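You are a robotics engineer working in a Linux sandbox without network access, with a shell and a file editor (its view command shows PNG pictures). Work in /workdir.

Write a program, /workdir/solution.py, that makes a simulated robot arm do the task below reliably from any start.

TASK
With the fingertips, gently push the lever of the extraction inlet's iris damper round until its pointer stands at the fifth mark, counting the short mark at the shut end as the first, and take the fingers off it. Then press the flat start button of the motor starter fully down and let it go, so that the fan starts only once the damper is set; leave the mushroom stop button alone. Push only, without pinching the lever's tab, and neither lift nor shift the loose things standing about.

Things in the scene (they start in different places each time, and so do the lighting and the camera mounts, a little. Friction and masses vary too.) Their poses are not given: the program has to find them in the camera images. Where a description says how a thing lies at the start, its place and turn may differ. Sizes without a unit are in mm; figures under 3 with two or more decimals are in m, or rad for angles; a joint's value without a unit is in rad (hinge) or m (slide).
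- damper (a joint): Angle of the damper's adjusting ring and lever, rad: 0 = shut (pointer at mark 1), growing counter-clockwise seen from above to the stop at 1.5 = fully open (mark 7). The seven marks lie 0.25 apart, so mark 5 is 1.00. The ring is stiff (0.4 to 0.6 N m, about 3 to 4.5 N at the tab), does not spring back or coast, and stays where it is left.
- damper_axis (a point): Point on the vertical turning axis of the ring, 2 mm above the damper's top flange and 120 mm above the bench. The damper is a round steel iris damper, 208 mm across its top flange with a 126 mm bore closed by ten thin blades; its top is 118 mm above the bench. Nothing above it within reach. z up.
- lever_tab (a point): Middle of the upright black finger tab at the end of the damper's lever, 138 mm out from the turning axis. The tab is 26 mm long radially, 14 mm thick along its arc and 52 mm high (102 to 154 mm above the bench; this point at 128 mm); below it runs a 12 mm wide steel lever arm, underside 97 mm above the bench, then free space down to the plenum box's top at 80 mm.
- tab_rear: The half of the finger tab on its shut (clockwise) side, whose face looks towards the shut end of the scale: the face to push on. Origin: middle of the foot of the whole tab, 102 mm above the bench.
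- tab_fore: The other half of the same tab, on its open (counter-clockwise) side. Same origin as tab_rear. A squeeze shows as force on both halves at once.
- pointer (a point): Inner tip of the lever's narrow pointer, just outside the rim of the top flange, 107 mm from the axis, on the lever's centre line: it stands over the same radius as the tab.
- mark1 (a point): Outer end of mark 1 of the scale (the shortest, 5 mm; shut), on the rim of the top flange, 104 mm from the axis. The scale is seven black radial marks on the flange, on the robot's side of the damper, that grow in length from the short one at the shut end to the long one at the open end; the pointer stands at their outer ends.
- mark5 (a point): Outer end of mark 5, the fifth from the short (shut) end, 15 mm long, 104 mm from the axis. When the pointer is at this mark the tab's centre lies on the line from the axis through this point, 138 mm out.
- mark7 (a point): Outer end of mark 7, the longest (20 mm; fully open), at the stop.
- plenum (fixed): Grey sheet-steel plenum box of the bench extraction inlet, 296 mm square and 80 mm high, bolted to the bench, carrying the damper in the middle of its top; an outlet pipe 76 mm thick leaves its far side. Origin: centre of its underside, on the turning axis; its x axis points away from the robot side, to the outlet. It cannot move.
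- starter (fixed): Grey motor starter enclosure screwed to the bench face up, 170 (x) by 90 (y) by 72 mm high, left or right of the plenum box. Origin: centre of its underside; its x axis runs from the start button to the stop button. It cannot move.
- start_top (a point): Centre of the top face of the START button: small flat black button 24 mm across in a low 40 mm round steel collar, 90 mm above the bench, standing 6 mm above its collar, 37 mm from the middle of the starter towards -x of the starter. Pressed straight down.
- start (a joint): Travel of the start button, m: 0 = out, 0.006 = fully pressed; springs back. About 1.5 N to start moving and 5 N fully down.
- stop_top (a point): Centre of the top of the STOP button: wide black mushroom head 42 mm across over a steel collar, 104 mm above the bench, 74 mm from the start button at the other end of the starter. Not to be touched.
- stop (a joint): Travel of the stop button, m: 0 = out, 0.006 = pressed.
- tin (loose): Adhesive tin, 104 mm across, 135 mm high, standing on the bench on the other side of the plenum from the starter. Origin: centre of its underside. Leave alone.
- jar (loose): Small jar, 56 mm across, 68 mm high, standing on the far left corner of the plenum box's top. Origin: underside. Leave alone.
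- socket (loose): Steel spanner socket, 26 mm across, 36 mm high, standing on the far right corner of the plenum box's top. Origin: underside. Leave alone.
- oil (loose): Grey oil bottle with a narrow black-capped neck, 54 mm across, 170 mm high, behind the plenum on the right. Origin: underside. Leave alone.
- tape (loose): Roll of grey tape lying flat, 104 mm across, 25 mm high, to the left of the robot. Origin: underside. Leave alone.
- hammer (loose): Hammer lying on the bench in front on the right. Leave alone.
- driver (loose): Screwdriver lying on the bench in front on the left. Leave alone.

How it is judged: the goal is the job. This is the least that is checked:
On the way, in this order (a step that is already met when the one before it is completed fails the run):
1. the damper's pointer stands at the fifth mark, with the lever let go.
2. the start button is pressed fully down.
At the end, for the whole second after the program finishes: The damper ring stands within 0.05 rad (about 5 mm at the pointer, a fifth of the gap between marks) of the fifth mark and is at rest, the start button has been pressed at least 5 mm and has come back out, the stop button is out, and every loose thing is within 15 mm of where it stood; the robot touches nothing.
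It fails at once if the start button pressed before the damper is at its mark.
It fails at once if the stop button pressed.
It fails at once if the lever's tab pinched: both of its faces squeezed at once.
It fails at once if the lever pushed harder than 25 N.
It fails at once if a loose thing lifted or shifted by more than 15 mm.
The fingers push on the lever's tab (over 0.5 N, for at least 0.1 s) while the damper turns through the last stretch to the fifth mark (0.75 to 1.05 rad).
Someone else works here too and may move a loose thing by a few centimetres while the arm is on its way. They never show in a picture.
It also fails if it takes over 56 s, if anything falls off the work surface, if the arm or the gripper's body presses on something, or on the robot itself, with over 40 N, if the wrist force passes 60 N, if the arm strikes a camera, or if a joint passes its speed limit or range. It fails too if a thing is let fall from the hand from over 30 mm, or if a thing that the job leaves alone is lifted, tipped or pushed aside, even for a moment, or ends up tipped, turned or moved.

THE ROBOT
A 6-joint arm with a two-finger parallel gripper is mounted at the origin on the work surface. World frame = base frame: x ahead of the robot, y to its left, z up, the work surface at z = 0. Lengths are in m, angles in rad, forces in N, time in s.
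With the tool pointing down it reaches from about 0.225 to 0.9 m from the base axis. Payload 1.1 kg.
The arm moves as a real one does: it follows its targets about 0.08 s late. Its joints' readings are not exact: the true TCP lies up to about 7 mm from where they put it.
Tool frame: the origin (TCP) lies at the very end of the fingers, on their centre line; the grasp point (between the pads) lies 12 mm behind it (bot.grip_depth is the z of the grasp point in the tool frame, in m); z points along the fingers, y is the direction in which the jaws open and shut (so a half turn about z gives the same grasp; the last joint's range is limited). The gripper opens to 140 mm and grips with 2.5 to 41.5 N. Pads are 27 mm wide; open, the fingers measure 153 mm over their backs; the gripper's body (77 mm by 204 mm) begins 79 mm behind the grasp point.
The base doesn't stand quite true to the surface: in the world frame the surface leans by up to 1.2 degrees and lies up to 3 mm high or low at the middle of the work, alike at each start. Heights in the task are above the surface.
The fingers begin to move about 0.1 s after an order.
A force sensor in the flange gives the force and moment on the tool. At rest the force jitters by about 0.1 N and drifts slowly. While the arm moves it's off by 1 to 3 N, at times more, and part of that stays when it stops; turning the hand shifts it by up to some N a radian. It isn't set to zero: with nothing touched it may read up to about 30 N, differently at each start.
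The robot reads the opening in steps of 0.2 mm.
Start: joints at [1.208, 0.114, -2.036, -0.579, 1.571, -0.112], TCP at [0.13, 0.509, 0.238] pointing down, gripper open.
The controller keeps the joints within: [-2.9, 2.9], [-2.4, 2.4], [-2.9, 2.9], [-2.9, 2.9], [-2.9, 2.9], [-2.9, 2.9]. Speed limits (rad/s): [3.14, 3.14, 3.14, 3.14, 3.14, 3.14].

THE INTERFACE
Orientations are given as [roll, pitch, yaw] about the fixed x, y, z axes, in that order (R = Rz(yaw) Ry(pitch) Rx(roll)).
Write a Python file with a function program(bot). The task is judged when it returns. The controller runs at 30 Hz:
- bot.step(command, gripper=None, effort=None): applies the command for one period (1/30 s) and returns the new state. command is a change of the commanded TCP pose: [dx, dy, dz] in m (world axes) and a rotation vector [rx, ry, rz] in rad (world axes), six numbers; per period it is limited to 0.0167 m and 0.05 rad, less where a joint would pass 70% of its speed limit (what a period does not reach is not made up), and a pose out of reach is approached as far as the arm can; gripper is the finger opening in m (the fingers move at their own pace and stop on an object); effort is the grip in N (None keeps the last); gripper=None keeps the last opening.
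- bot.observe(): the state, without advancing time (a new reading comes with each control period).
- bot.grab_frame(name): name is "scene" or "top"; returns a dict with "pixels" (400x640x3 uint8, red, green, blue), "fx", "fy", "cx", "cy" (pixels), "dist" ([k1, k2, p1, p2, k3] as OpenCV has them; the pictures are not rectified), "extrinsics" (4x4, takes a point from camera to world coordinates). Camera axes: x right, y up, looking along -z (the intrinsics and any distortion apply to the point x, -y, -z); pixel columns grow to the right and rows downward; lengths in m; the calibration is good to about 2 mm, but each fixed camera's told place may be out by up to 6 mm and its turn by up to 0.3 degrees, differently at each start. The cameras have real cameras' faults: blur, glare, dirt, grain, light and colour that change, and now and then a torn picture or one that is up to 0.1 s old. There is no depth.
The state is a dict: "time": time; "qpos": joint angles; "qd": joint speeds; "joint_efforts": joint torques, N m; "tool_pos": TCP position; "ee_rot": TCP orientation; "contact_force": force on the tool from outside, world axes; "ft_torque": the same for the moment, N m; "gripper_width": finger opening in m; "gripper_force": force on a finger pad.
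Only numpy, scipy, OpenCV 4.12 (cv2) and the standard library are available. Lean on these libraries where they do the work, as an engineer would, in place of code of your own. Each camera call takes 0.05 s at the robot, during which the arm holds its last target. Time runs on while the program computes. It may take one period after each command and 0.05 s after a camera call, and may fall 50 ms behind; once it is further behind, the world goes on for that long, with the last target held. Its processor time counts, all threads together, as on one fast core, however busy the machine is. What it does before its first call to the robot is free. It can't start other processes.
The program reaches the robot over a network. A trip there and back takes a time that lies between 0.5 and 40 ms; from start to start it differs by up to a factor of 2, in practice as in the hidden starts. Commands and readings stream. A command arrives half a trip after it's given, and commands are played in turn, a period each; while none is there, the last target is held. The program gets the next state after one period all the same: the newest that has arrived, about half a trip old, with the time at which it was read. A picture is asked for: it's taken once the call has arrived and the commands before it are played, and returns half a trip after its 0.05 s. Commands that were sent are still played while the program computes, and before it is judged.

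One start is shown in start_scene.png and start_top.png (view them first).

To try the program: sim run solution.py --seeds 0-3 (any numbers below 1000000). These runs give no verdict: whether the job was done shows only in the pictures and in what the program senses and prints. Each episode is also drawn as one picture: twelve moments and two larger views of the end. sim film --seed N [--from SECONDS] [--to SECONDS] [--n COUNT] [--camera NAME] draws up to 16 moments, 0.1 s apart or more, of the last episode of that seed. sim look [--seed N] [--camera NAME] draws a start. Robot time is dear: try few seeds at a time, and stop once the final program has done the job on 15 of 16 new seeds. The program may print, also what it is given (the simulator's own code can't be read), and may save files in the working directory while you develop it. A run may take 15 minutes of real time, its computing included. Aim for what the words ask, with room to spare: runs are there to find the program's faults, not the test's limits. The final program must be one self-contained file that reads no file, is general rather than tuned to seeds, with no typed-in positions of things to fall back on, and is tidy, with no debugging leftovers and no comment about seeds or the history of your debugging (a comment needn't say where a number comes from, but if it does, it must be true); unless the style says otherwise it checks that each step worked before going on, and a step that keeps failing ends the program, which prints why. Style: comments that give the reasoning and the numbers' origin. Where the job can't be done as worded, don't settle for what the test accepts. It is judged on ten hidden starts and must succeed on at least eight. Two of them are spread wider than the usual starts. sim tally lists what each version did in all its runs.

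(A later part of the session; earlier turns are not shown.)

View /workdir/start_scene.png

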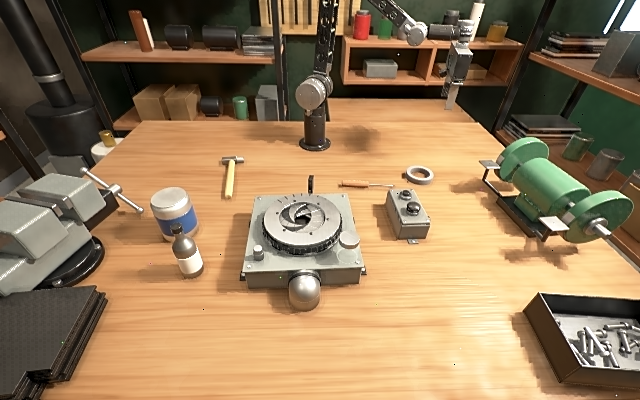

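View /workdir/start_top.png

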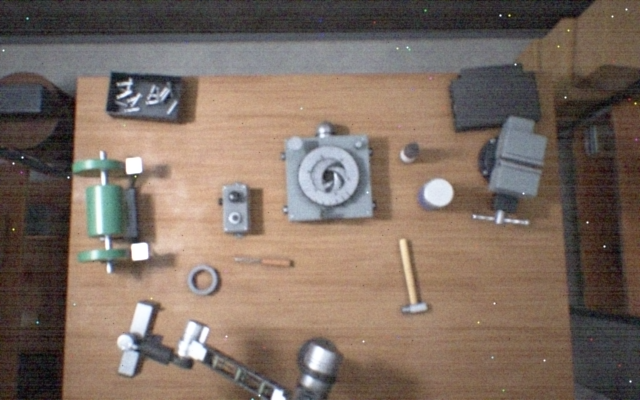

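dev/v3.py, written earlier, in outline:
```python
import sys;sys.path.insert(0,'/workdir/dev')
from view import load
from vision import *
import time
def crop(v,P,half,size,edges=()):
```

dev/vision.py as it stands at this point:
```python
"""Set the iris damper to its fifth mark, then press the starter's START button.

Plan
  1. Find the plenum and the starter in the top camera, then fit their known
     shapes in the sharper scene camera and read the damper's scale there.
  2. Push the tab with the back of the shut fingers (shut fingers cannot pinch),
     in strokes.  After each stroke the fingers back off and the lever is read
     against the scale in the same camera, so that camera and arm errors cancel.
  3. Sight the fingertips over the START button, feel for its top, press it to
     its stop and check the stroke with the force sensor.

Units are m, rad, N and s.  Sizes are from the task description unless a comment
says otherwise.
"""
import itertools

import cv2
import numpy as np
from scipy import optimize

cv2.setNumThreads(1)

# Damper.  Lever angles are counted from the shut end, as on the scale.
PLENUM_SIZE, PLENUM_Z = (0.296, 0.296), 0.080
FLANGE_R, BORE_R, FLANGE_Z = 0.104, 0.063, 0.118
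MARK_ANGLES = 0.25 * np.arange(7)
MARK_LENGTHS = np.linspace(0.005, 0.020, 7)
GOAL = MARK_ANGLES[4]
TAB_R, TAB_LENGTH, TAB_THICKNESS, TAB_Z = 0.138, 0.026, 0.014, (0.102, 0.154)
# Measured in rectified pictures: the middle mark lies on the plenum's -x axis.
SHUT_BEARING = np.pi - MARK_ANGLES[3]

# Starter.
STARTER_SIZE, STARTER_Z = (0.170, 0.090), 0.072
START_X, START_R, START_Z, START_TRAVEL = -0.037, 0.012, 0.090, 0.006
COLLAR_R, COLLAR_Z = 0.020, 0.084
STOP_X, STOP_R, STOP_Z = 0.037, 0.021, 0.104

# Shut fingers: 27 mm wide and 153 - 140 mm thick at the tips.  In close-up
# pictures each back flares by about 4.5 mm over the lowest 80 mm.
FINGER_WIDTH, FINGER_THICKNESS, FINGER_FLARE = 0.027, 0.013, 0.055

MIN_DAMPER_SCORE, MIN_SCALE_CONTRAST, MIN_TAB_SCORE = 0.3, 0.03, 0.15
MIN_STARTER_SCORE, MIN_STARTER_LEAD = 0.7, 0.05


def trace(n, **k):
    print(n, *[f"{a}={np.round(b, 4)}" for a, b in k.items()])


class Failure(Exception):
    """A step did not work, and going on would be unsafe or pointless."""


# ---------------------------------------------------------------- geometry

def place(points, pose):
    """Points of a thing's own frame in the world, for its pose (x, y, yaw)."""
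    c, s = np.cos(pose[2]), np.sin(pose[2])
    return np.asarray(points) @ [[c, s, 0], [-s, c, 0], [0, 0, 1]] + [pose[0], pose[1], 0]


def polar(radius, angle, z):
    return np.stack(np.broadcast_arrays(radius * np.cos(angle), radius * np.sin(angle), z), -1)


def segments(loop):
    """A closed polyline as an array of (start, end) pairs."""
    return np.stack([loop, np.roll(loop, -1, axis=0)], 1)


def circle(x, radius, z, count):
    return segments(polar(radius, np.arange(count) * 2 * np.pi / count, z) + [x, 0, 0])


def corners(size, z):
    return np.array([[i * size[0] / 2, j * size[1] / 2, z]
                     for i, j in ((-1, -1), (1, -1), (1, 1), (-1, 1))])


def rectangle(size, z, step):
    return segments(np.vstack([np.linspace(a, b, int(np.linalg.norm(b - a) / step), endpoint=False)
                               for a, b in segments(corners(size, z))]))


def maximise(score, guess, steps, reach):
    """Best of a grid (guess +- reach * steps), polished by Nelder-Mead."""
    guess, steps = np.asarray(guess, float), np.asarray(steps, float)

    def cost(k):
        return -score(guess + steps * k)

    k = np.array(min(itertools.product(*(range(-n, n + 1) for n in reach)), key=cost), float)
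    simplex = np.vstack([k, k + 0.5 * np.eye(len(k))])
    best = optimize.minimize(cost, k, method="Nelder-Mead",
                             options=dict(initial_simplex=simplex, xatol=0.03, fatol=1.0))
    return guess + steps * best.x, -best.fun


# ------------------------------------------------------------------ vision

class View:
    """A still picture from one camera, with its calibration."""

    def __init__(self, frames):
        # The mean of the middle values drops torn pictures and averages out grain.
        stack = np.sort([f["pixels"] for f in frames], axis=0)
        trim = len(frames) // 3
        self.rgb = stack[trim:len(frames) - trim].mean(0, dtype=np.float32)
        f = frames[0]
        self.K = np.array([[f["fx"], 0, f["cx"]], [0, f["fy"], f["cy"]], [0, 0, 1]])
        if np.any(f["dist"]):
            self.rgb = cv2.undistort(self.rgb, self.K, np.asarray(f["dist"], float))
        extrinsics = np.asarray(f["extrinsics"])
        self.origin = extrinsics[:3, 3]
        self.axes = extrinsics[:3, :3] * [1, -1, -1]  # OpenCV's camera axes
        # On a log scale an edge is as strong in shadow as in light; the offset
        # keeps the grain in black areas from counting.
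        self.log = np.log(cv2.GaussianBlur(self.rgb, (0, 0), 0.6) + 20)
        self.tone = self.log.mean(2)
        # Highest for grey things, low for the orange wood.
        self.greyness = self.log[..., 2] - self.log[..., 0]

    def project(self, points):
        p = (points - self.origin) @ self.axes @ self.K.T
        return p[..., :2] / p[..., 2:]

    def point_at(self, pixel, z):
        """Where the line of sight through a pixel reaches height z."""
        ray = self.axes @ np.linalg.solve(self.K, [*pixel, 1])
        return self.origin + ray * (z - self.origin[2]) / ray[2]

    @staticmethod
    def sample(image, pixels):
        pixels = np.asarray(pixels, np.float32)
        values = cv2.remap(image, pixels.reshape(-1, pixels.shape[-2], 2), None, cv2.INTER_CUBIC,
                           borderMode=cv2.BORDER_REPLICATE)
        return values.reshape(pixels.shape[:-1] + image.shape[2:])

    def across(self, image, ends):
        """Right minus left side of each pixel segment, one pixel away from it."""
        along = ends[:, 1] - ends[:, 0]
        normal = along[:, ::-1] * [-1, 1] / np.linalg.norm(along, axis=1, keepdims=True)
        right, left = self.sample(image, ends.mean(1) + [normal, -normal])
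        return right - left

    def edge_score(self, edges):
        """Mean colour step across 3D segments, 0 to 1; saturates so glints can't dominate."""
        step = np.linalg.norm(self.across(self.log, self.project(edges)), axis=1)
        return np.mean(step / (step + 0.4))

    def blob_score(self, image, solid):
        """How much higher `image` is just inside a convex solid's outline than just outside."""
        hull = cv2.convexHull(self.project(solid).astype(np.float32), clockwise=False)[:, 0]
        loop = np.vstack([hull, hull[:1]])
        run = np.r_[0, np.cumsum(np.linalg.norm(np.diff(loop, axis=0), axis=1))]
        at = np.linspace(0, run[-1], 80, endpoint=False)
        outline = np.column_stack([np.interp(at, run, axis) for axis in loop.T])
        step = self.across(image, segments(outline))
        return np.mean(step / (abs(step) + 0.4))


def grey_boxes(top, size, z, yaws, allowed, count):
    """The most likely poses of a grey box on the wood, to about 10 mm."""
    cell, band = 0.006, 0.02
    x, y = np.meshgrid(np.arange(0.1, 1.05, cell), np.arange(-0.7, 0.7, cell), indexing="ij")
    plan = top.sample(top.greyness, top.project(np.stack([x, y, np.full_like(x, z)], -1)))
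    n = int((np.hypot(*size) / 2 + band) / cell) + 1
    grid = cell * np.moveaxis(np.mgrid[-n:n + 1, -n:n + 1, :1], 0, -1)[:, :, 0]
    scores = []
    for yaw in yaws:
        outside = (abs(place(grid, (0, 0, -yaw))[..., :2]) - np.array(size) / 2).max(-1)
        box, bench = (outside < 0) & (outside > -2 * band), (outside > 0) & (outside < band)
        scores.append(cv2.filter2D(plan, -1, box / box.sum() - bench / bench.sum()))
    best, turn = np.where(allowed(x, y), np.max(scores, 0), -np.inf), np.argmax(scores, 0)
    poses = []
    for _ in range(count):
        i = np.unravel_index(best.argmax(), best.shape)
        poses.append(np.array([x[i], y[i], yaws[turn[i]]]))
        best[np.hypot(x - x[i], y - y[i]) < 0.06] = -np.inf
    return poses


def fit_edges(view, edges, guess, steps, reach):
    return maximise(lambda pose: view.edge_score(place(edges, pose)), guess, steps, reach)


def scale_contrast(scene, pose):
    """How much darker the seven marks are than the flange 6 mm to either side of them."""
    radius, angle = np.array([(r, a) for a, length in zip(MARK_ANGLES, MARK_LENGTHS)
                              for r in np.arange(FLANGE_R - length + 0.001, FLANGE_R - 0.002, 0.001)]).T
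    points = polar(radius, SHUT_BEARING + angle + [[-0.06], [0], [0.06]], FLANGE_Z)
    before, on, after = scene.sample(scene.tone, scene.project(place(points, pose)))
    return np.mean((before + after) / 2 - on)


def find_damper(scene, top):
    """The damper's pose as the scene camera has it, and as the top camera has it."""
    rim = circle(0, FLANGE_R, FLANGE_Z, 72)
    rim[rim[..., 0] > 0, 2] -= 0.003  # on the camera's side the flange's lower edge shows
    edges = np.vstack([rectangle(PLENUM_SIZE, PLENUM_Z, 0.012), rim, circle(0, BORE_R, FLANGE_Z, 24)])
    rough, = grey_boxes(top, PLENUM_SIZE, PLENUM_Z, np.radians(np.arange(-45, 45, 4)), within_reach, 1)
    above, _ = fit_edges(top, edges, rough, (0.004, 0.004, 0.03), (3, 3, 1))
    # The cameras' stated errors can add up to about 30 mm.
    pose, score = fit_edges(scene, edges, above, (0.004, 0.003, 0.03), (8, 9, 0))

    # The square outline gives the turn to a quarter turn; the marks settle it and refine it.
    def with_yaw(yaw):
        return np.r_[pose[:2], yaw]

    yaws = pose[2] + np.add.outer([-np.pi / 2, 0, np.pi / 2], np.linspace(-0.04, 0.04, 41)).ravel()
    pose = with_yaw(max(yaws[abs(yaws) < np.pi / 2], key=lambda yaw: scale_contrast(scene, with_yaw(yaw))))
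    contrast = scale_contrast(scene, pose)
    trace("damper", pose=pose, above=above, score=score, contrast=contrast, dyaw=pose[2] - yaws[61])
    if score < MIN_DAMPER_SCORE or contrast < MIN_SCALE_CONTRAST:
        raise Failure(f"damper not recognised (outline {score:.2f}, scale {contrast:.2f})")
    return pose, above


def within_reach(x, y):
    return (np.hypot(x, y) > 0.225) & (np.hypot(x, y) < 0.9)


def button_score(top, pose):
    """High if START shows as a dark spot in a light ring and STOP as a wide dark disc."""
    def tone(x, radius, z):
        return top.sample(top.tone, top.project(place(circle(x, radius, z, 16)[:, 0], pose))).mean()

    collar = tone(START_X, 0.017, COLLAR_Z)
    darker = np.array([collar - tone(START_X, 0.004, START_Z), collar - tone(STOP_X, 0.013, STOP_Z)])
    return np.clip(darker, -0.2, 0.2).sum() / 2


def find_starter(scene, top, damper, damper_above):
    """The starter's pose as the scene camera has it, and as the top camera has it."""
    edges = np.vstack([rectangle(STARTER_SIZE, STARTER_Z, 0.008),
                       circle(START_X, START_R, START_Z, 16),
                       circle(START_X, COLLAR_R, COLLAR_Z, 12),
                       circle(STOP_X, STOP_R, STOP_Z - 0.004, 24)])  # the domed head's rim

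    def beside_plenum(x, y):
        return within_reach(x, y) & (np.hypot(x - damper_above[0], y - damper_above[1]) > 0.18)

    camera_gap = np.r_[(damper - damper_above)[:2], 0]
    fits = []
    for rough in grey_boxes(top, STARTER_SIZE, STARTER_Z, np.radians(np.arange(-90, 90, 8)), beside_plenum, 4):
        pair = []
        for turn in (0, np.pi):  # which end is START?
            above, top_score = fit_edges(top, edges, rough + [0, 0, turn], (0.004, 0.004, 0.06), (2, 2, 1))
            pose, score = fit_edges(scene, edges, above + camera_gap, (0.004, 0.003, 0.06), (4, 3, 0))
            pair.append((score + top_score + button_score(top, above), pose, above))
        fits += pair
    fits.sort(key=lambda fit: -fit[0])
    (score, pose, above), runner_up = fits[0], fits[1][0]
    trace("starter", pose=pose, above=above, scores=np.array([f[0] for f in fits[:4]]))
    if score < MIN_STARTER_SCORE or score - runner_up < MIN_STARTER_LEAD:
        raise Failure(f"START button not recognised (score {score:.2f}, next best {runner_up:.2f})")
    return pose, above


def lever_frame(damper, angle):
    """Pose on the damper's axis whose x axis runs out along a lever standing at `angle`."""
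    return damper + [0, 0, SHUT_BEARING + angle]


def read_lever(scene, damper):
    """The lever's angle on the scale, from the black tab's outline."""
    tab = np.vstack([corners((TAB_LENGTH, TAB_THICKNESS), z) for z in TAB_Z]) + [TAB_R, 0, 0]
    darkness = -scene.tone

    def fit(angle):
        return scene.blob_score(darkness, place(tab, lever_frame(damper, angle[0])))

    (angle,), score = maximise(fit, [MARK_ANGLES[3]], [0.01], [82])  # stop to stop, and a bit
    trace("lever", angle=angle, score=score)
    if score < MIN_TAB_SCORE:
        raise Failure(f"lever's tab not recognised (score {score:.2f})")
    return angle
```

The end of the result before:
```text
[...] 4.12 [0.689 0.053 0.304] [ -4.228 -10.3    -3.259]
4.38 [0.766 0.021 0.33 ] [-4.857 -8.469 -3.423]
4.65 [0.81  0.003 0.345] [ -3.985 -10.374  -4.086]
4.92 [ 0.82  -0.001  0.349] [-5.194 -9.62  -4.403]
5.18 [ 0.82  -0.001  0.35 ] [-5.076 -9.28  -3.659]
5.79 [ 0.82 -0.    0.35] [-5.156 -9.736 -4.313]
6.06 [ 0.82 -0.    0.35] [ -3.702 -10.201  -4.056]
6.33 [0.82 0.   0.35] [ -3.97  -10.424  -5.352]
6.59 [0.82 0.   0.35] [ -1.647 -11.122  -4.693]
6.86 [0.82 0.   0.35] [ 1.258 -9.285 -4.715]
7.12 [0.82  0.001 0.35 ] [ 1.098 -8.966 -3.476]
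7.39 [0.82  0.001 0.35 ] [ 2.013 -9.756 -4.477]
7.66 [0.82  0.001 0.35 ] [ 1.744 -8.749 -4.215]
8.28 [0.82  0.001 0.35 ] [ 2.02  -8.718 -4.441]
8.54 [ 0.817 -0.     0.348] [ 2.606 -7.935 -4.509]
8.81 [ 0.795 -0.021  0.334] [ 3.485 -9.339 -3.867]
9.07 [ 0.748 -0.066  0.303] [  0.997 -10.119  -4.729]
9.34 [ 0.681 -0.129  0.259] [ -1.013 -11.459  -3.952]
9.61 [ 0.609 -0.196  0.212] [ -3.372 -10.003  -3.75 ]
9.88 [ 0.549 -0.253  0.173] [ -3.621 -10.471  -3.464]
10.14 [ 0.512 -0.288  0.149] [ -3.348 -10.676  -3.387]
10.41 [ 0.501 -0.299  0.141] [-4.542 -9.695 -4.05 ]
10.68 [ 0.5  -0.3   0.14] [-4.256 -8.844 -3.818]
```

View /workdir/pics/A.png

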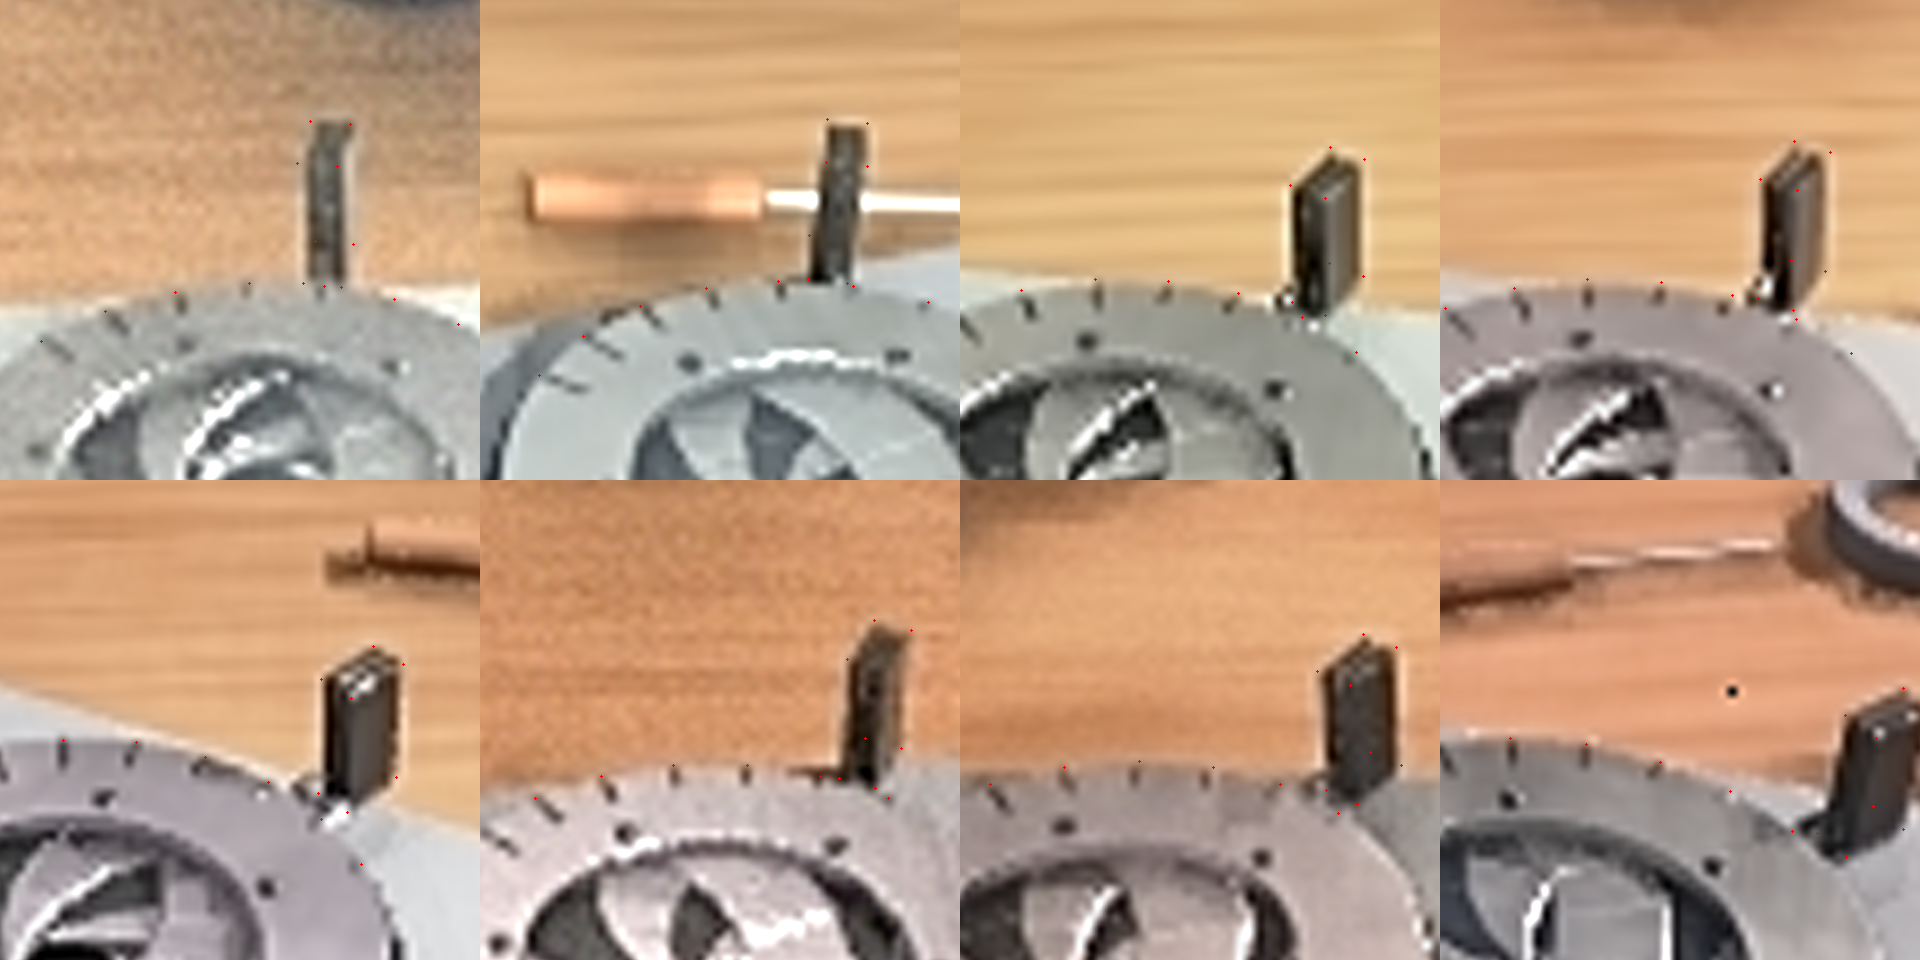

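```bash
cd /workdir; cat > dev/motion.py <<'E'


def sight_fingers(scene, pose):
    """Pixels by which the fingertips appear away from where the arm's readings put them.

    `pose` is the hand's (x, y, z, yaw).  None if the fingers do not stand out.
    """
    length = 0.05
    wedge = np.vstack([corners((FINGER_WIDTH, FINGER_THICKNESS + 2 * FINGER_FLARE * z), z) for z in (0, length)])
    wedge = place(wedge, pose[[0, 1, 3]]) + [0, 0, pose[2]]

    def moved(points, shift):
        return points + scene.axes[:, :2] @ shift  # across the picture

    shift, score = maximise(lambda shift: scene.blob_score(scene.greyness, moved(wedge, shift)),
                            (0, 0), (0.002, 0.002), (9, 9))
    trace("fingers", shift=shift, score=score)
    return scene.project(moved(pose[:3], shift)) - scene.project(pose[:3])


# ------------------------------------------------------------------ motion

class Arm:
    """Moves the shut hand, pointing down.  Poses are (x, y, z, yaw)."""

    def __init__(self, bot):
        self.bot = bot
        self.state = bot.observe()
        self.target = self.pose

    @property
    def pose(self):
        return np.r_[self.state["tool_pos"], self.state["ee_rot"][2]]

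    def step(self, target):
        dx, dy, dz, turn = target - self.target
        self.state = self.bot.step([dx, dy, dz, 0, 0, turn], gripper=0.0, effort=GRIP)
        self.target = np.array(target)

    def rest(self, seconds):
        """Hold still; returns the mean force over the second half of the time."""
        forces = []
        for _ in range(round(seconds * RATE)):
            self.step(self.target)
            forces.append(self.state["contact_force"])
        return np.mean(forces[len(forces) // 2:], axis=0)

    def follow(self, path, seconds, force_limit=np.inf):
        """Ease along path(0..1).  Stops and returns False if the force rises by force_limit."""
        zero = self.rest(0.2) if np.isfinite(force_limit) else 0
        for t in np.linspace(0, 1, round(seconds * RATE) + 1)[1:]:
            self.step(path((1 - np.cos(np.pi * t)) / 2))
            if np.linalg.norm(self.state["contact_force"] - zero) > force_limit:
                return False
        return True

    def move(self, goal, speed, force_limit=np.inf):
        """Straight move at a mean `speed`."""
        start, change = self.target, goal - self.target
        seconds = max(np.linalg.norm(change[:3]) / speed, abs(change[3]) / TURN_SPEED, 0.4)
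        return self.follow(lambda u: start + u * change, seconds, force_limit)

    def to_height(self, z, speed, force_limit=np.inf):
        return self.move(np.r_[self.target[:2], z, self.target[3]], speed, force_limit)

    def travel(self, goal):
        """Rise clear of everything on the bench, cross over, and check the arrival."""
        if self.target[2] < CLEAR_Z - 0.001:
            self.to_height(CLEAR_Z, LIFT_SPEED)
        self.move(np.r_[goal[:2], CLEAR_Z, goal[3]], TRAVEL_SPEED)
        self.rest(0.25)
        miss = np.linalg.norm((self.pose - self.target)[:3])
        if miss > 0.005:
            raise Failure(f"the arm stopped {1000 * miss:.0f} mm from its target")

    def look(self, camera, count=6):
        return View([self.bot.grab_frame(camera) for _ in range(count)])


def retried(action):
    """Glare and torn pictures pass, so a failed reading gets two more tries."""
    for _ in range(2):
        try:
            return action()
        except Failure as why:
            print(f"{why}; looking again")
    return action()


# ---------------------------------------------------------------- the task

def survey(arm):
    scene, top = arm.look("scene", 9), arm.look("top")
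    damper, damper_above = find_damper(scene, top)
    return damper, read_lever(scene, damper), find_starter(scene, top, damper, damper_above)


def push_lever(arm, damper, start, end, side):
    """One stroke along the tab's arc, opening for side = 1 and shutting for side = -1.

    `start` and `end` are the lever angles at which the fingers would just touch the tab.
    """
    standoff = (TAB_THICKNESS + FINGER_THICKNESS) / 2 + FINGER_FLARE * (TAB_Z[1] - PUSH_Z)

    def hand(angle):
        # The hand turns with the lever, so a finger's flat back stays square to the tab.
        frame = lever_frame(damper, angle)
        return np.r_[place([TAB_R, -side * standoff, PUSH_Z], frame), frame[2] - np.pi]

    arm.travel(hand(start))
    if not arm.to_height(PUSH_Z, LOWER_SPEED, BUMP_FORCE):
        raise Failure("the fingers met something on the way down beside the tab")
    seconds = max(abs(end - start) * TAB_R / PUSH_SPEED, 1.0)
    if not arm.follow(lambda u: hand(start + u * (end - start)), seconds, PUSH_FORCE):
        arm.move(hand(start), LOWER_SPEED)
        raise Failure("the lever does not give way to a gentle push")
    arm.rest(0.3)
    arm.move(hand(end - side * 0.07), LOWER_SPEED)  # 10 mm back, so that rising cannot drag the tab
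    arm.to_height(CLEAR_Z, LIFT_SPEED)
    arm.rest(0.2)


def set_damper(arm, damper, angle):
    # lead[side]: how far the lever ends beyond the angle a stroke is aimed at.  It starts at the
    # worst case, so the first stroke falls short; each stroke then measures it for the next.
    lead = {1: WORST_LEAD, -1: -WORST_LEAD}
    for _ in range(MAX_STROKES):
        side = 1 if angle < GOAL else -1
        start, end = angle - lead[side] - side * 0.1, GOAL - lead[side]
        if lead[side] == side * WORST_LEAD:
            start = angle - side * (WORST_LEAD + 0.07)
        push_lever(arm, damper, start, end, side)
        angle = retried(lambda: read_lever(arm.look("scene"), damper))
        lead[side] = angle - end
        print(f"lever at {angle:.3f} rad")
        if abs(angle - GOAL) < LEVER_TOLERANCE:
            return
    raise Failure(f"the lever stands at {angle:.3f} rad after {MAX_STROKES} strokes")


def press_start(arm, starter, starter_above):
    button = place([START_X, 0, START_Z], starter)
    yaw = (starter[2] + np.pi / 2) % np.pi - np.pi / 2
    arm.travel(np.r_[button, yaw])
    arm.to_height(0.14, LOWER_SPEED, BUMP_FORCE)
    arm.rest(0.3)
    scene = arm.look("scene")
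    pixel = scene.project(button) - sight_fingers(scene, arm.pose)
    aim = scene.point_at(pixel, START_Z)
    trace("aim", button=button, aim=aim, above=place([START_X, 0, START_Z], starter_above))
    arm.move(np.r_[aim[:2], START_Z + 0.015, yaw], LOWER_SPEED)
    zero = arm.rest(0.5)
    while arm.state["contact_force"][2] - zero[2] < 10 and arm.target[2] > 0.06:
        arm.step(arm.target - [0, 0, (0.006) / RATE, 0])
    arm.rest(0.3)
    arm.look("scene", 3)
    arm.to_height(CLEAR_Z, LIFT_SPEED)


def program(bot):
    arm = Arm(bot)
    try:
        damper, angle, starter = retried(lambda: survey(arm))
        set_damper(arm, damper, angle)
        press_start(arm, *starter)
        print("done")
    except Failure as why:
        print(f"stopped: {why}")
        arm.to_height(CLEAR_Z, LOWER_SPEED)
    arm.rest(0.3)
E
python3 - <<'E'
s=open('dev/vision.py').read()
s=s.replace('''
MIN_DAMPER_SCORE,''','''
RATE, GRIP = 30, 20
CLEAR_Z, PUSH_Z = 0.20, 0.132
TRAVEL_SPEED, LIFT_SPEED, LOWER_SPEED, PUSH_SPEED, TURN_SPEED = 0.22, 0.12, 0.06, 0.035, 0.8
BUMP_FORCE, PUSH_FORCE = 7, 15
WORST_LEAD, LEVER_TOLERANCE, MAX_STROKES = 0.13, 0.015, 5
MIN_DAMPER_SCORE,''')
open('solution.py','w').write(s+open('dev/motion.py').read())
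E
cat > dev/wrap.py <<'E'


import pickle, hashlib
_program = program
class _Rec:
    def __init__(s,b): s.b=b; s.log=[]; s.frames=[]; s.cmd=[]
    def observe(s): return s.b.observe()
    def step(s,c,**k):
        r=s.b.step(c,**k); s.log.append(r); s.cmd.append(c); return r
    def grab_frame(s,n):
        f=s.b.grab_frame(n); s.frames.append((n,len(s.log),f)); return f
def program(bot):
    r=_Rec(bot)
    try: _program(r)
    finally:
        tag=hashlib.md5(r.frames[0][2]['extrinsics'].tobytes()).hexdigest()[:6]
        print('tag',tag,'t',r.log[-1]['time'])
        pickle.dump((r.log,r.cmd,r.frames),open(f'/workdir/data/r_{tag}.pkl','wb'))
E
cat solution.py dev/wrap.py > dev/run.py; sim run dev/run.py --seeds 1,6 || sim run dev/run.py --seeds 5-6
```

```text
seed 1: ran (27.5 s, 0.35 s of it while the program computed)
  peaks (forces smoothed over 0.04 s; joint_speed as a share of its limit): {'wrist_N': 13.29, 'joint_speed': 0.22}
  printed:
    damper pose=[0.6716 0.1408 0.1833] above=[0.6617 0.1549 0.1699] score=0.5231 contrast=0.20559999346733093 dyaw=-0.002
    lever angle=0.3166 score=0.5858
    starter pose=[ 0.5755 -0.3107 -0.0948] above=[ 0.5613 -0.2945 -0.074 ] scores=[1.0253 0.6573 0.4715 0.4157]
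    lever angle=0.902 score=0.5314
    lever at 0.902 rad
    lever angle=1.0084 score=0.4877
    lever at 1.008 rad
    fingers shift=[-0.0126 -0.0064] score=0.2033
    aim button=[ 0.5387 -0.3072  0.09  ] aim=[ 0.5501 -0.2924  0.09  ] above=[ 0.5244 -0.2918  0.09  ]
    done
    tag 8cd68b t 26.1917
seed 6: ran (28.83 s, 0.41 s of it while the program computed)
  peaks (forces smoothed over 0.04 s; joint_speed as a share of its limit): {'wrist_N': 15.49, 'joint_speed': 0.27}
  printed:
    damper pose=[ 0.5948 -0.1396 -0.0776] above=[ 0.5914 -0.1419 -0.0878] score=0.564 contrast=0.2190999984741211 dyaw=0.008
    lever angle=0.1597 score=0.642
    starter pose=[ 0.5541  0.2626 -0.0898] above=[ 0.5508  0.258  -0.1166] scores=[1.0565 0.7533 0.4184 0.4053]
    lever angle=0.8916 score=0.6257
    lever at 0.892 rad
    lever angle=0.997 score=0.6452
    lever at 0.997 rad
    fingers shift=[ 0.0081 -0.0084] score=0.1132
    aim button=[0.5172 0.2659 0.09  ] aim=[0.5299 0.2537 0.09  ] above=[0.5141 0.2623 0.09  ]
    done
    tag f9c840 t 27.525
seed 1 drawn, picture: /workdir/pics/film_11_1.png
seed 6 drawn, picture: /workdir/pics/film_11_6.png
2 run
```

View /workdir/pics/film_11_1.png

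```bash
cd /workdir; cat > dev/v5.py <<'E'
import sys;sys.path.insert(0,'/workdir/dev');sys.path.insert(0,'/workdir')
from v3 import crop,sheet
from solution import *
import pickle
def loadr(tag):
    log,cmd,fr=pickle.load(open(f'/workdir/data/r_{tag}.pkl','rb'))
    G=[(k,[f[2] for f in g]) for k,g in itertools.groupby(fr,lambda f:f[:2])]
    return log,np.array(cmd),[(k[0],log[max(k[1]-1,0)],View(g)) for k,g in G]
def plot(series,W=940,H=300):
    im=np.full((H,W,3),255,np.uint8)
    for (x,y,xr,yr,c) in series:
        p=np.c_[(np.array(x)-xr[0])/(xr[1]-xr[0])*W,H-(np.array(y)-yr[0])/(yr[1]-yr[0])*H].astype(np.int32);cv2.polylines(im,[p],False,c,1)
    return im
if __name__=='__main__':
  A=[];P=[]
  for tag in sys.argv[1:]:
    log,cmd,V=loadr(tag)
    for n,s,v in V[-4:]:
        A.append(crop(v,s['tool_pos']-[0,0,.02],.1,480,[s['tool_pos'][None]]))
    t=np.array([s['time'] for s in log]);F=np.array([s['contact_force'] for s in log]);z=np.array([s['tool_pos'][2] for s in log]);F-=F[0]
    P.append(plot([([0,30],[y,y],(0,30),(-10,20),(200,200,200)) for y in range(-10,20,5)]+[(t,F[:,k],(0,30),(-10,20),c) for k,c in enumerate([(255,0,0),(0,160,0),(0,0,255)])]+[(t,z,(0,30),(.05,.25),(0,0,0))],1900,400))
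    k=z.argmin();zc=np.cumsum(cmd[:,2])+.2374
    for j in range(k-75,k+8,2): print(f'{t[j]:.2f} {zc[j]*1000:.2f} {z[j]*1000:.2f}',np.round(F[j]-F[k-100],2))
  sheet('A',A,4);sheet('B',P,1)
E
python3 dev/v5.py 8cd68b f9c840
```

View /workdir/pics/A.png

View /workdir/pics/B.png

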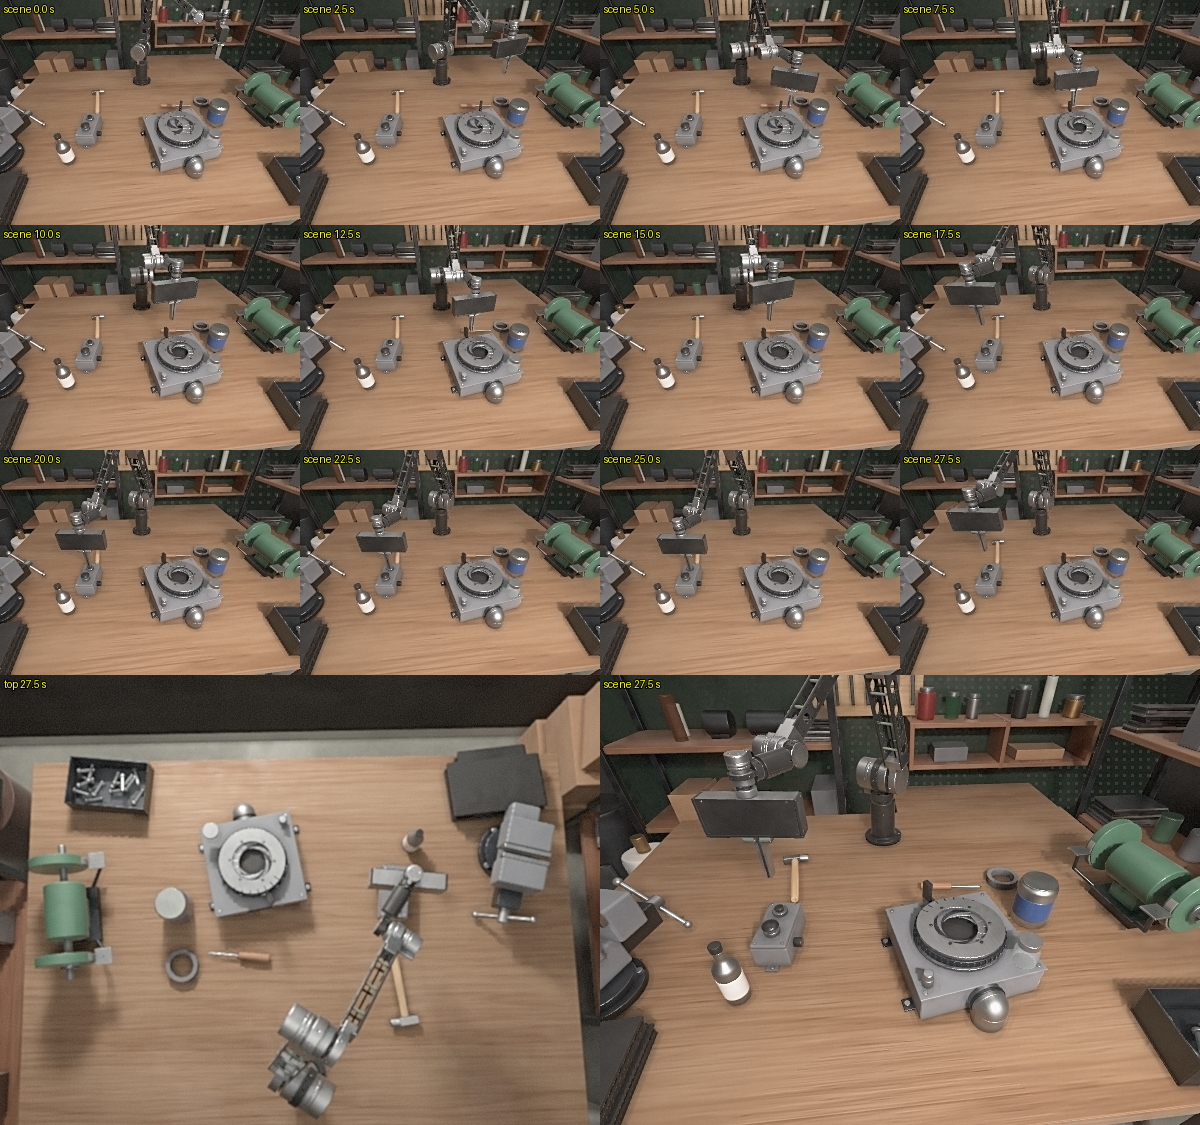

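```text
22.02 94.83 96.34 [-0.93  0.67  0.24]
22.08 94.43 95.94 [-0.31  0.79  0.5 ]
22.15 94.03 95.54 [-0.53  0.81  0.63]
22.22 93.63 95.13 [-0.49  0.71  0.71]
22.28 93.23 94.72 [-0.27  0.38  1.03]
22.35 92.83 94.33 [-0.48  0.53  1.17]
22.42 92.43 93.93 [-0.61  0.68  0.82]
22.48 92.03 93.52 [-0.29  0.6   0.93]
22.55 91.63 93.14 [-0.6   0.74  0.97]
22.62 91.23 92.73 [-0.68  1.07  1.2 ]
22.68 90.83 92.31 [-0.55  0.9   1.24]
22.75 90.43 91.93 [-0.23  0.96  0.83]
22.82 90.03 91.54 [-0.22  0.68  1.12]
22.88 89.63 91.13 [-0.12  1.34  1.19]
22.95 89.23 90.73 [0.02 1.56 1.57]
23.02 88.83 90.35 [-0.48  1.57  1.16]
23.08 88.43 89.94 [-0.54  1.97  1.17]
23.15 88.03 89.54 [-0.84  1.16  1.18]
23.22 87.63 89.13 [0.23 0.94 0.91]
23.28 87.23 88.82 [-1.39  1.98  2.78]
23.35 86.83 88.50 [-1.48  1.43  2.65]
23.42 86.43 88.14 [-1.15  1.62  2.67]
23.48 86.03 87.75 [-1.49  1.7   3.05]
23.55 85.63 87.36 [-1.44  2.11  3.15]
23.62 85.23 86.94 [-1.56  1.97  3.31]
23.68 84.83 86.52 [-1.55  2.28  3.1 ]
23.75 84.43 86.13 [-1.75  2.03  3.49]
23.82 84.03 85.73 [-1.66  1.67  4.02]
23.88 83.63 85.34 [-1.73  2.14  3.86]
23.95 83.23 84.95 [-1.7   2.72  4.  ]
24.02 82.83 84.54 [-2.11  2.7   4.03]
24.08 82.43 84.15 [-2.29  2.07  4.02]
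24.15 82.03 83.76 [-2.66  2.45  4.89]
24.22 81.63 83.38 [-2.66  2.9   5.19]
24.28 81.23 82.97 [-2.59  2.61  5.64]
24.35 80.83 82.69 [-4.27  3.42  8.7 ]
24.42 80.43 82.61 [-5.62  5.   10.29]
24.48 80.43 82.56 [-6.31  5.59 11.59]
24.55 80.43 82.55 [-6.32  5.62 11.52]
24.62 80.43 82.56 [-6.48  5.56 11.63]
24.68 80.43 82.55 [-6.48  5.57 11.86]
24.93 80.76 82.55 [-6.7   5.68 11.56]
23.61 93.42 94.94 [ 0.06 -0.8   1.28]
23.68 93.02 94.53 [-0.06 -1.08  1.29]
23.74 92.62 94.15 [ 0.02 -0.56  0.65]
23.81 92.22 93.73 [-0.14 -0.14  0.76]
23.88 91.82 93.34 [ 0.2  -0.14  0.22]
23.94 91.42 92.93 [ 0.65 -0.65 -0.1 ]
24.01 91.02 92.53 [ 0.98 -0.24  0.17]
24.07 90.62 92.12 [ 0.86 -0.69  0.53]
24.14 90.22 91.72 [ 0.68 -0.95  0.58]
24.21 89.82 91.33 [ 0.25 -0.68  0.66]
24.27 89.42 90.93 [ 0.44 -0.82  0.39]
24.34 89.02 90.53 [ 1.06 -0.66  0.75]
24.41 88.62 90.12 [ 0.25 -1.3   0.69]
24.48 88.22 89.73 [ 0.21 -1.28  0.52]
24.54 87.82 89.34 [ 0.44 -0.8   0.66]
24.61 87.42 89.00 [-0.23 -0.87  1.77]
24.68 87.02 88.70 [-0.29 -1.31  2.02]
24.74 86.62 88.32 [-1.32 -1.22  2.43]
24.81 86.22 87.91 [-1.47 -1.3   2.92]
24.88 85.82 87.51 [-1.09 -1.67  3.14]
24.94 85.42 87.09 [-0.83 -1.57  3.58]
25.01 85.02 86.71 [-1.61 -1.33  3.62]
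25.07 84.62 86.30 [-1.02 -1.09  4.33]
25.14 84.22 85.90 [-1.34 -1.25  4.42]
25.21 83.82 85.50 [-1.27 -1.05  5.03]
25.27 83.42 85.11 [-1.83 -1.2   5.15]
25.34 83.02 84.71 [-1.56 -1.37  5.27]
25.41 82.62 84.31 [-1.63 -0.95  5.35]
25.48 82.22 83.91 [-1.59 -1.44  5.62]
25.54 81.82 83.51 [-1.28 -1.38  5.16]
25.61 81.42 83.13 [-1.72 -1.3   5.1 ]
25.68 81.02 82.94 [-4.25 -2.52  9.62]
25.74 80.62 82.88 [-5.79 -3.   11.63]
25.81 80.62 82.82 [-6.77 -3.75 13.29]
25.88 80.62 82.82 [-6.85 -4.03 13.32]
25.94 80.62 82.82 [-6.86 -3.95 13.57]
26.01 80.62 82.82 [-6.78 -3.65 13.45]
26.26 80.95 82.82 [-6.65 -3.87 13.49]
26.32 83.54 82.86 [-6.59 -3.52 12.29]
26.39 88.62 83.81 [ 1.05 -0.38  3.62]
26.46 95.96 87.47 [2.09 0.72 1.03]
26.52 105.23 93.26 [ 0.12 -0.36 -1.11]
```

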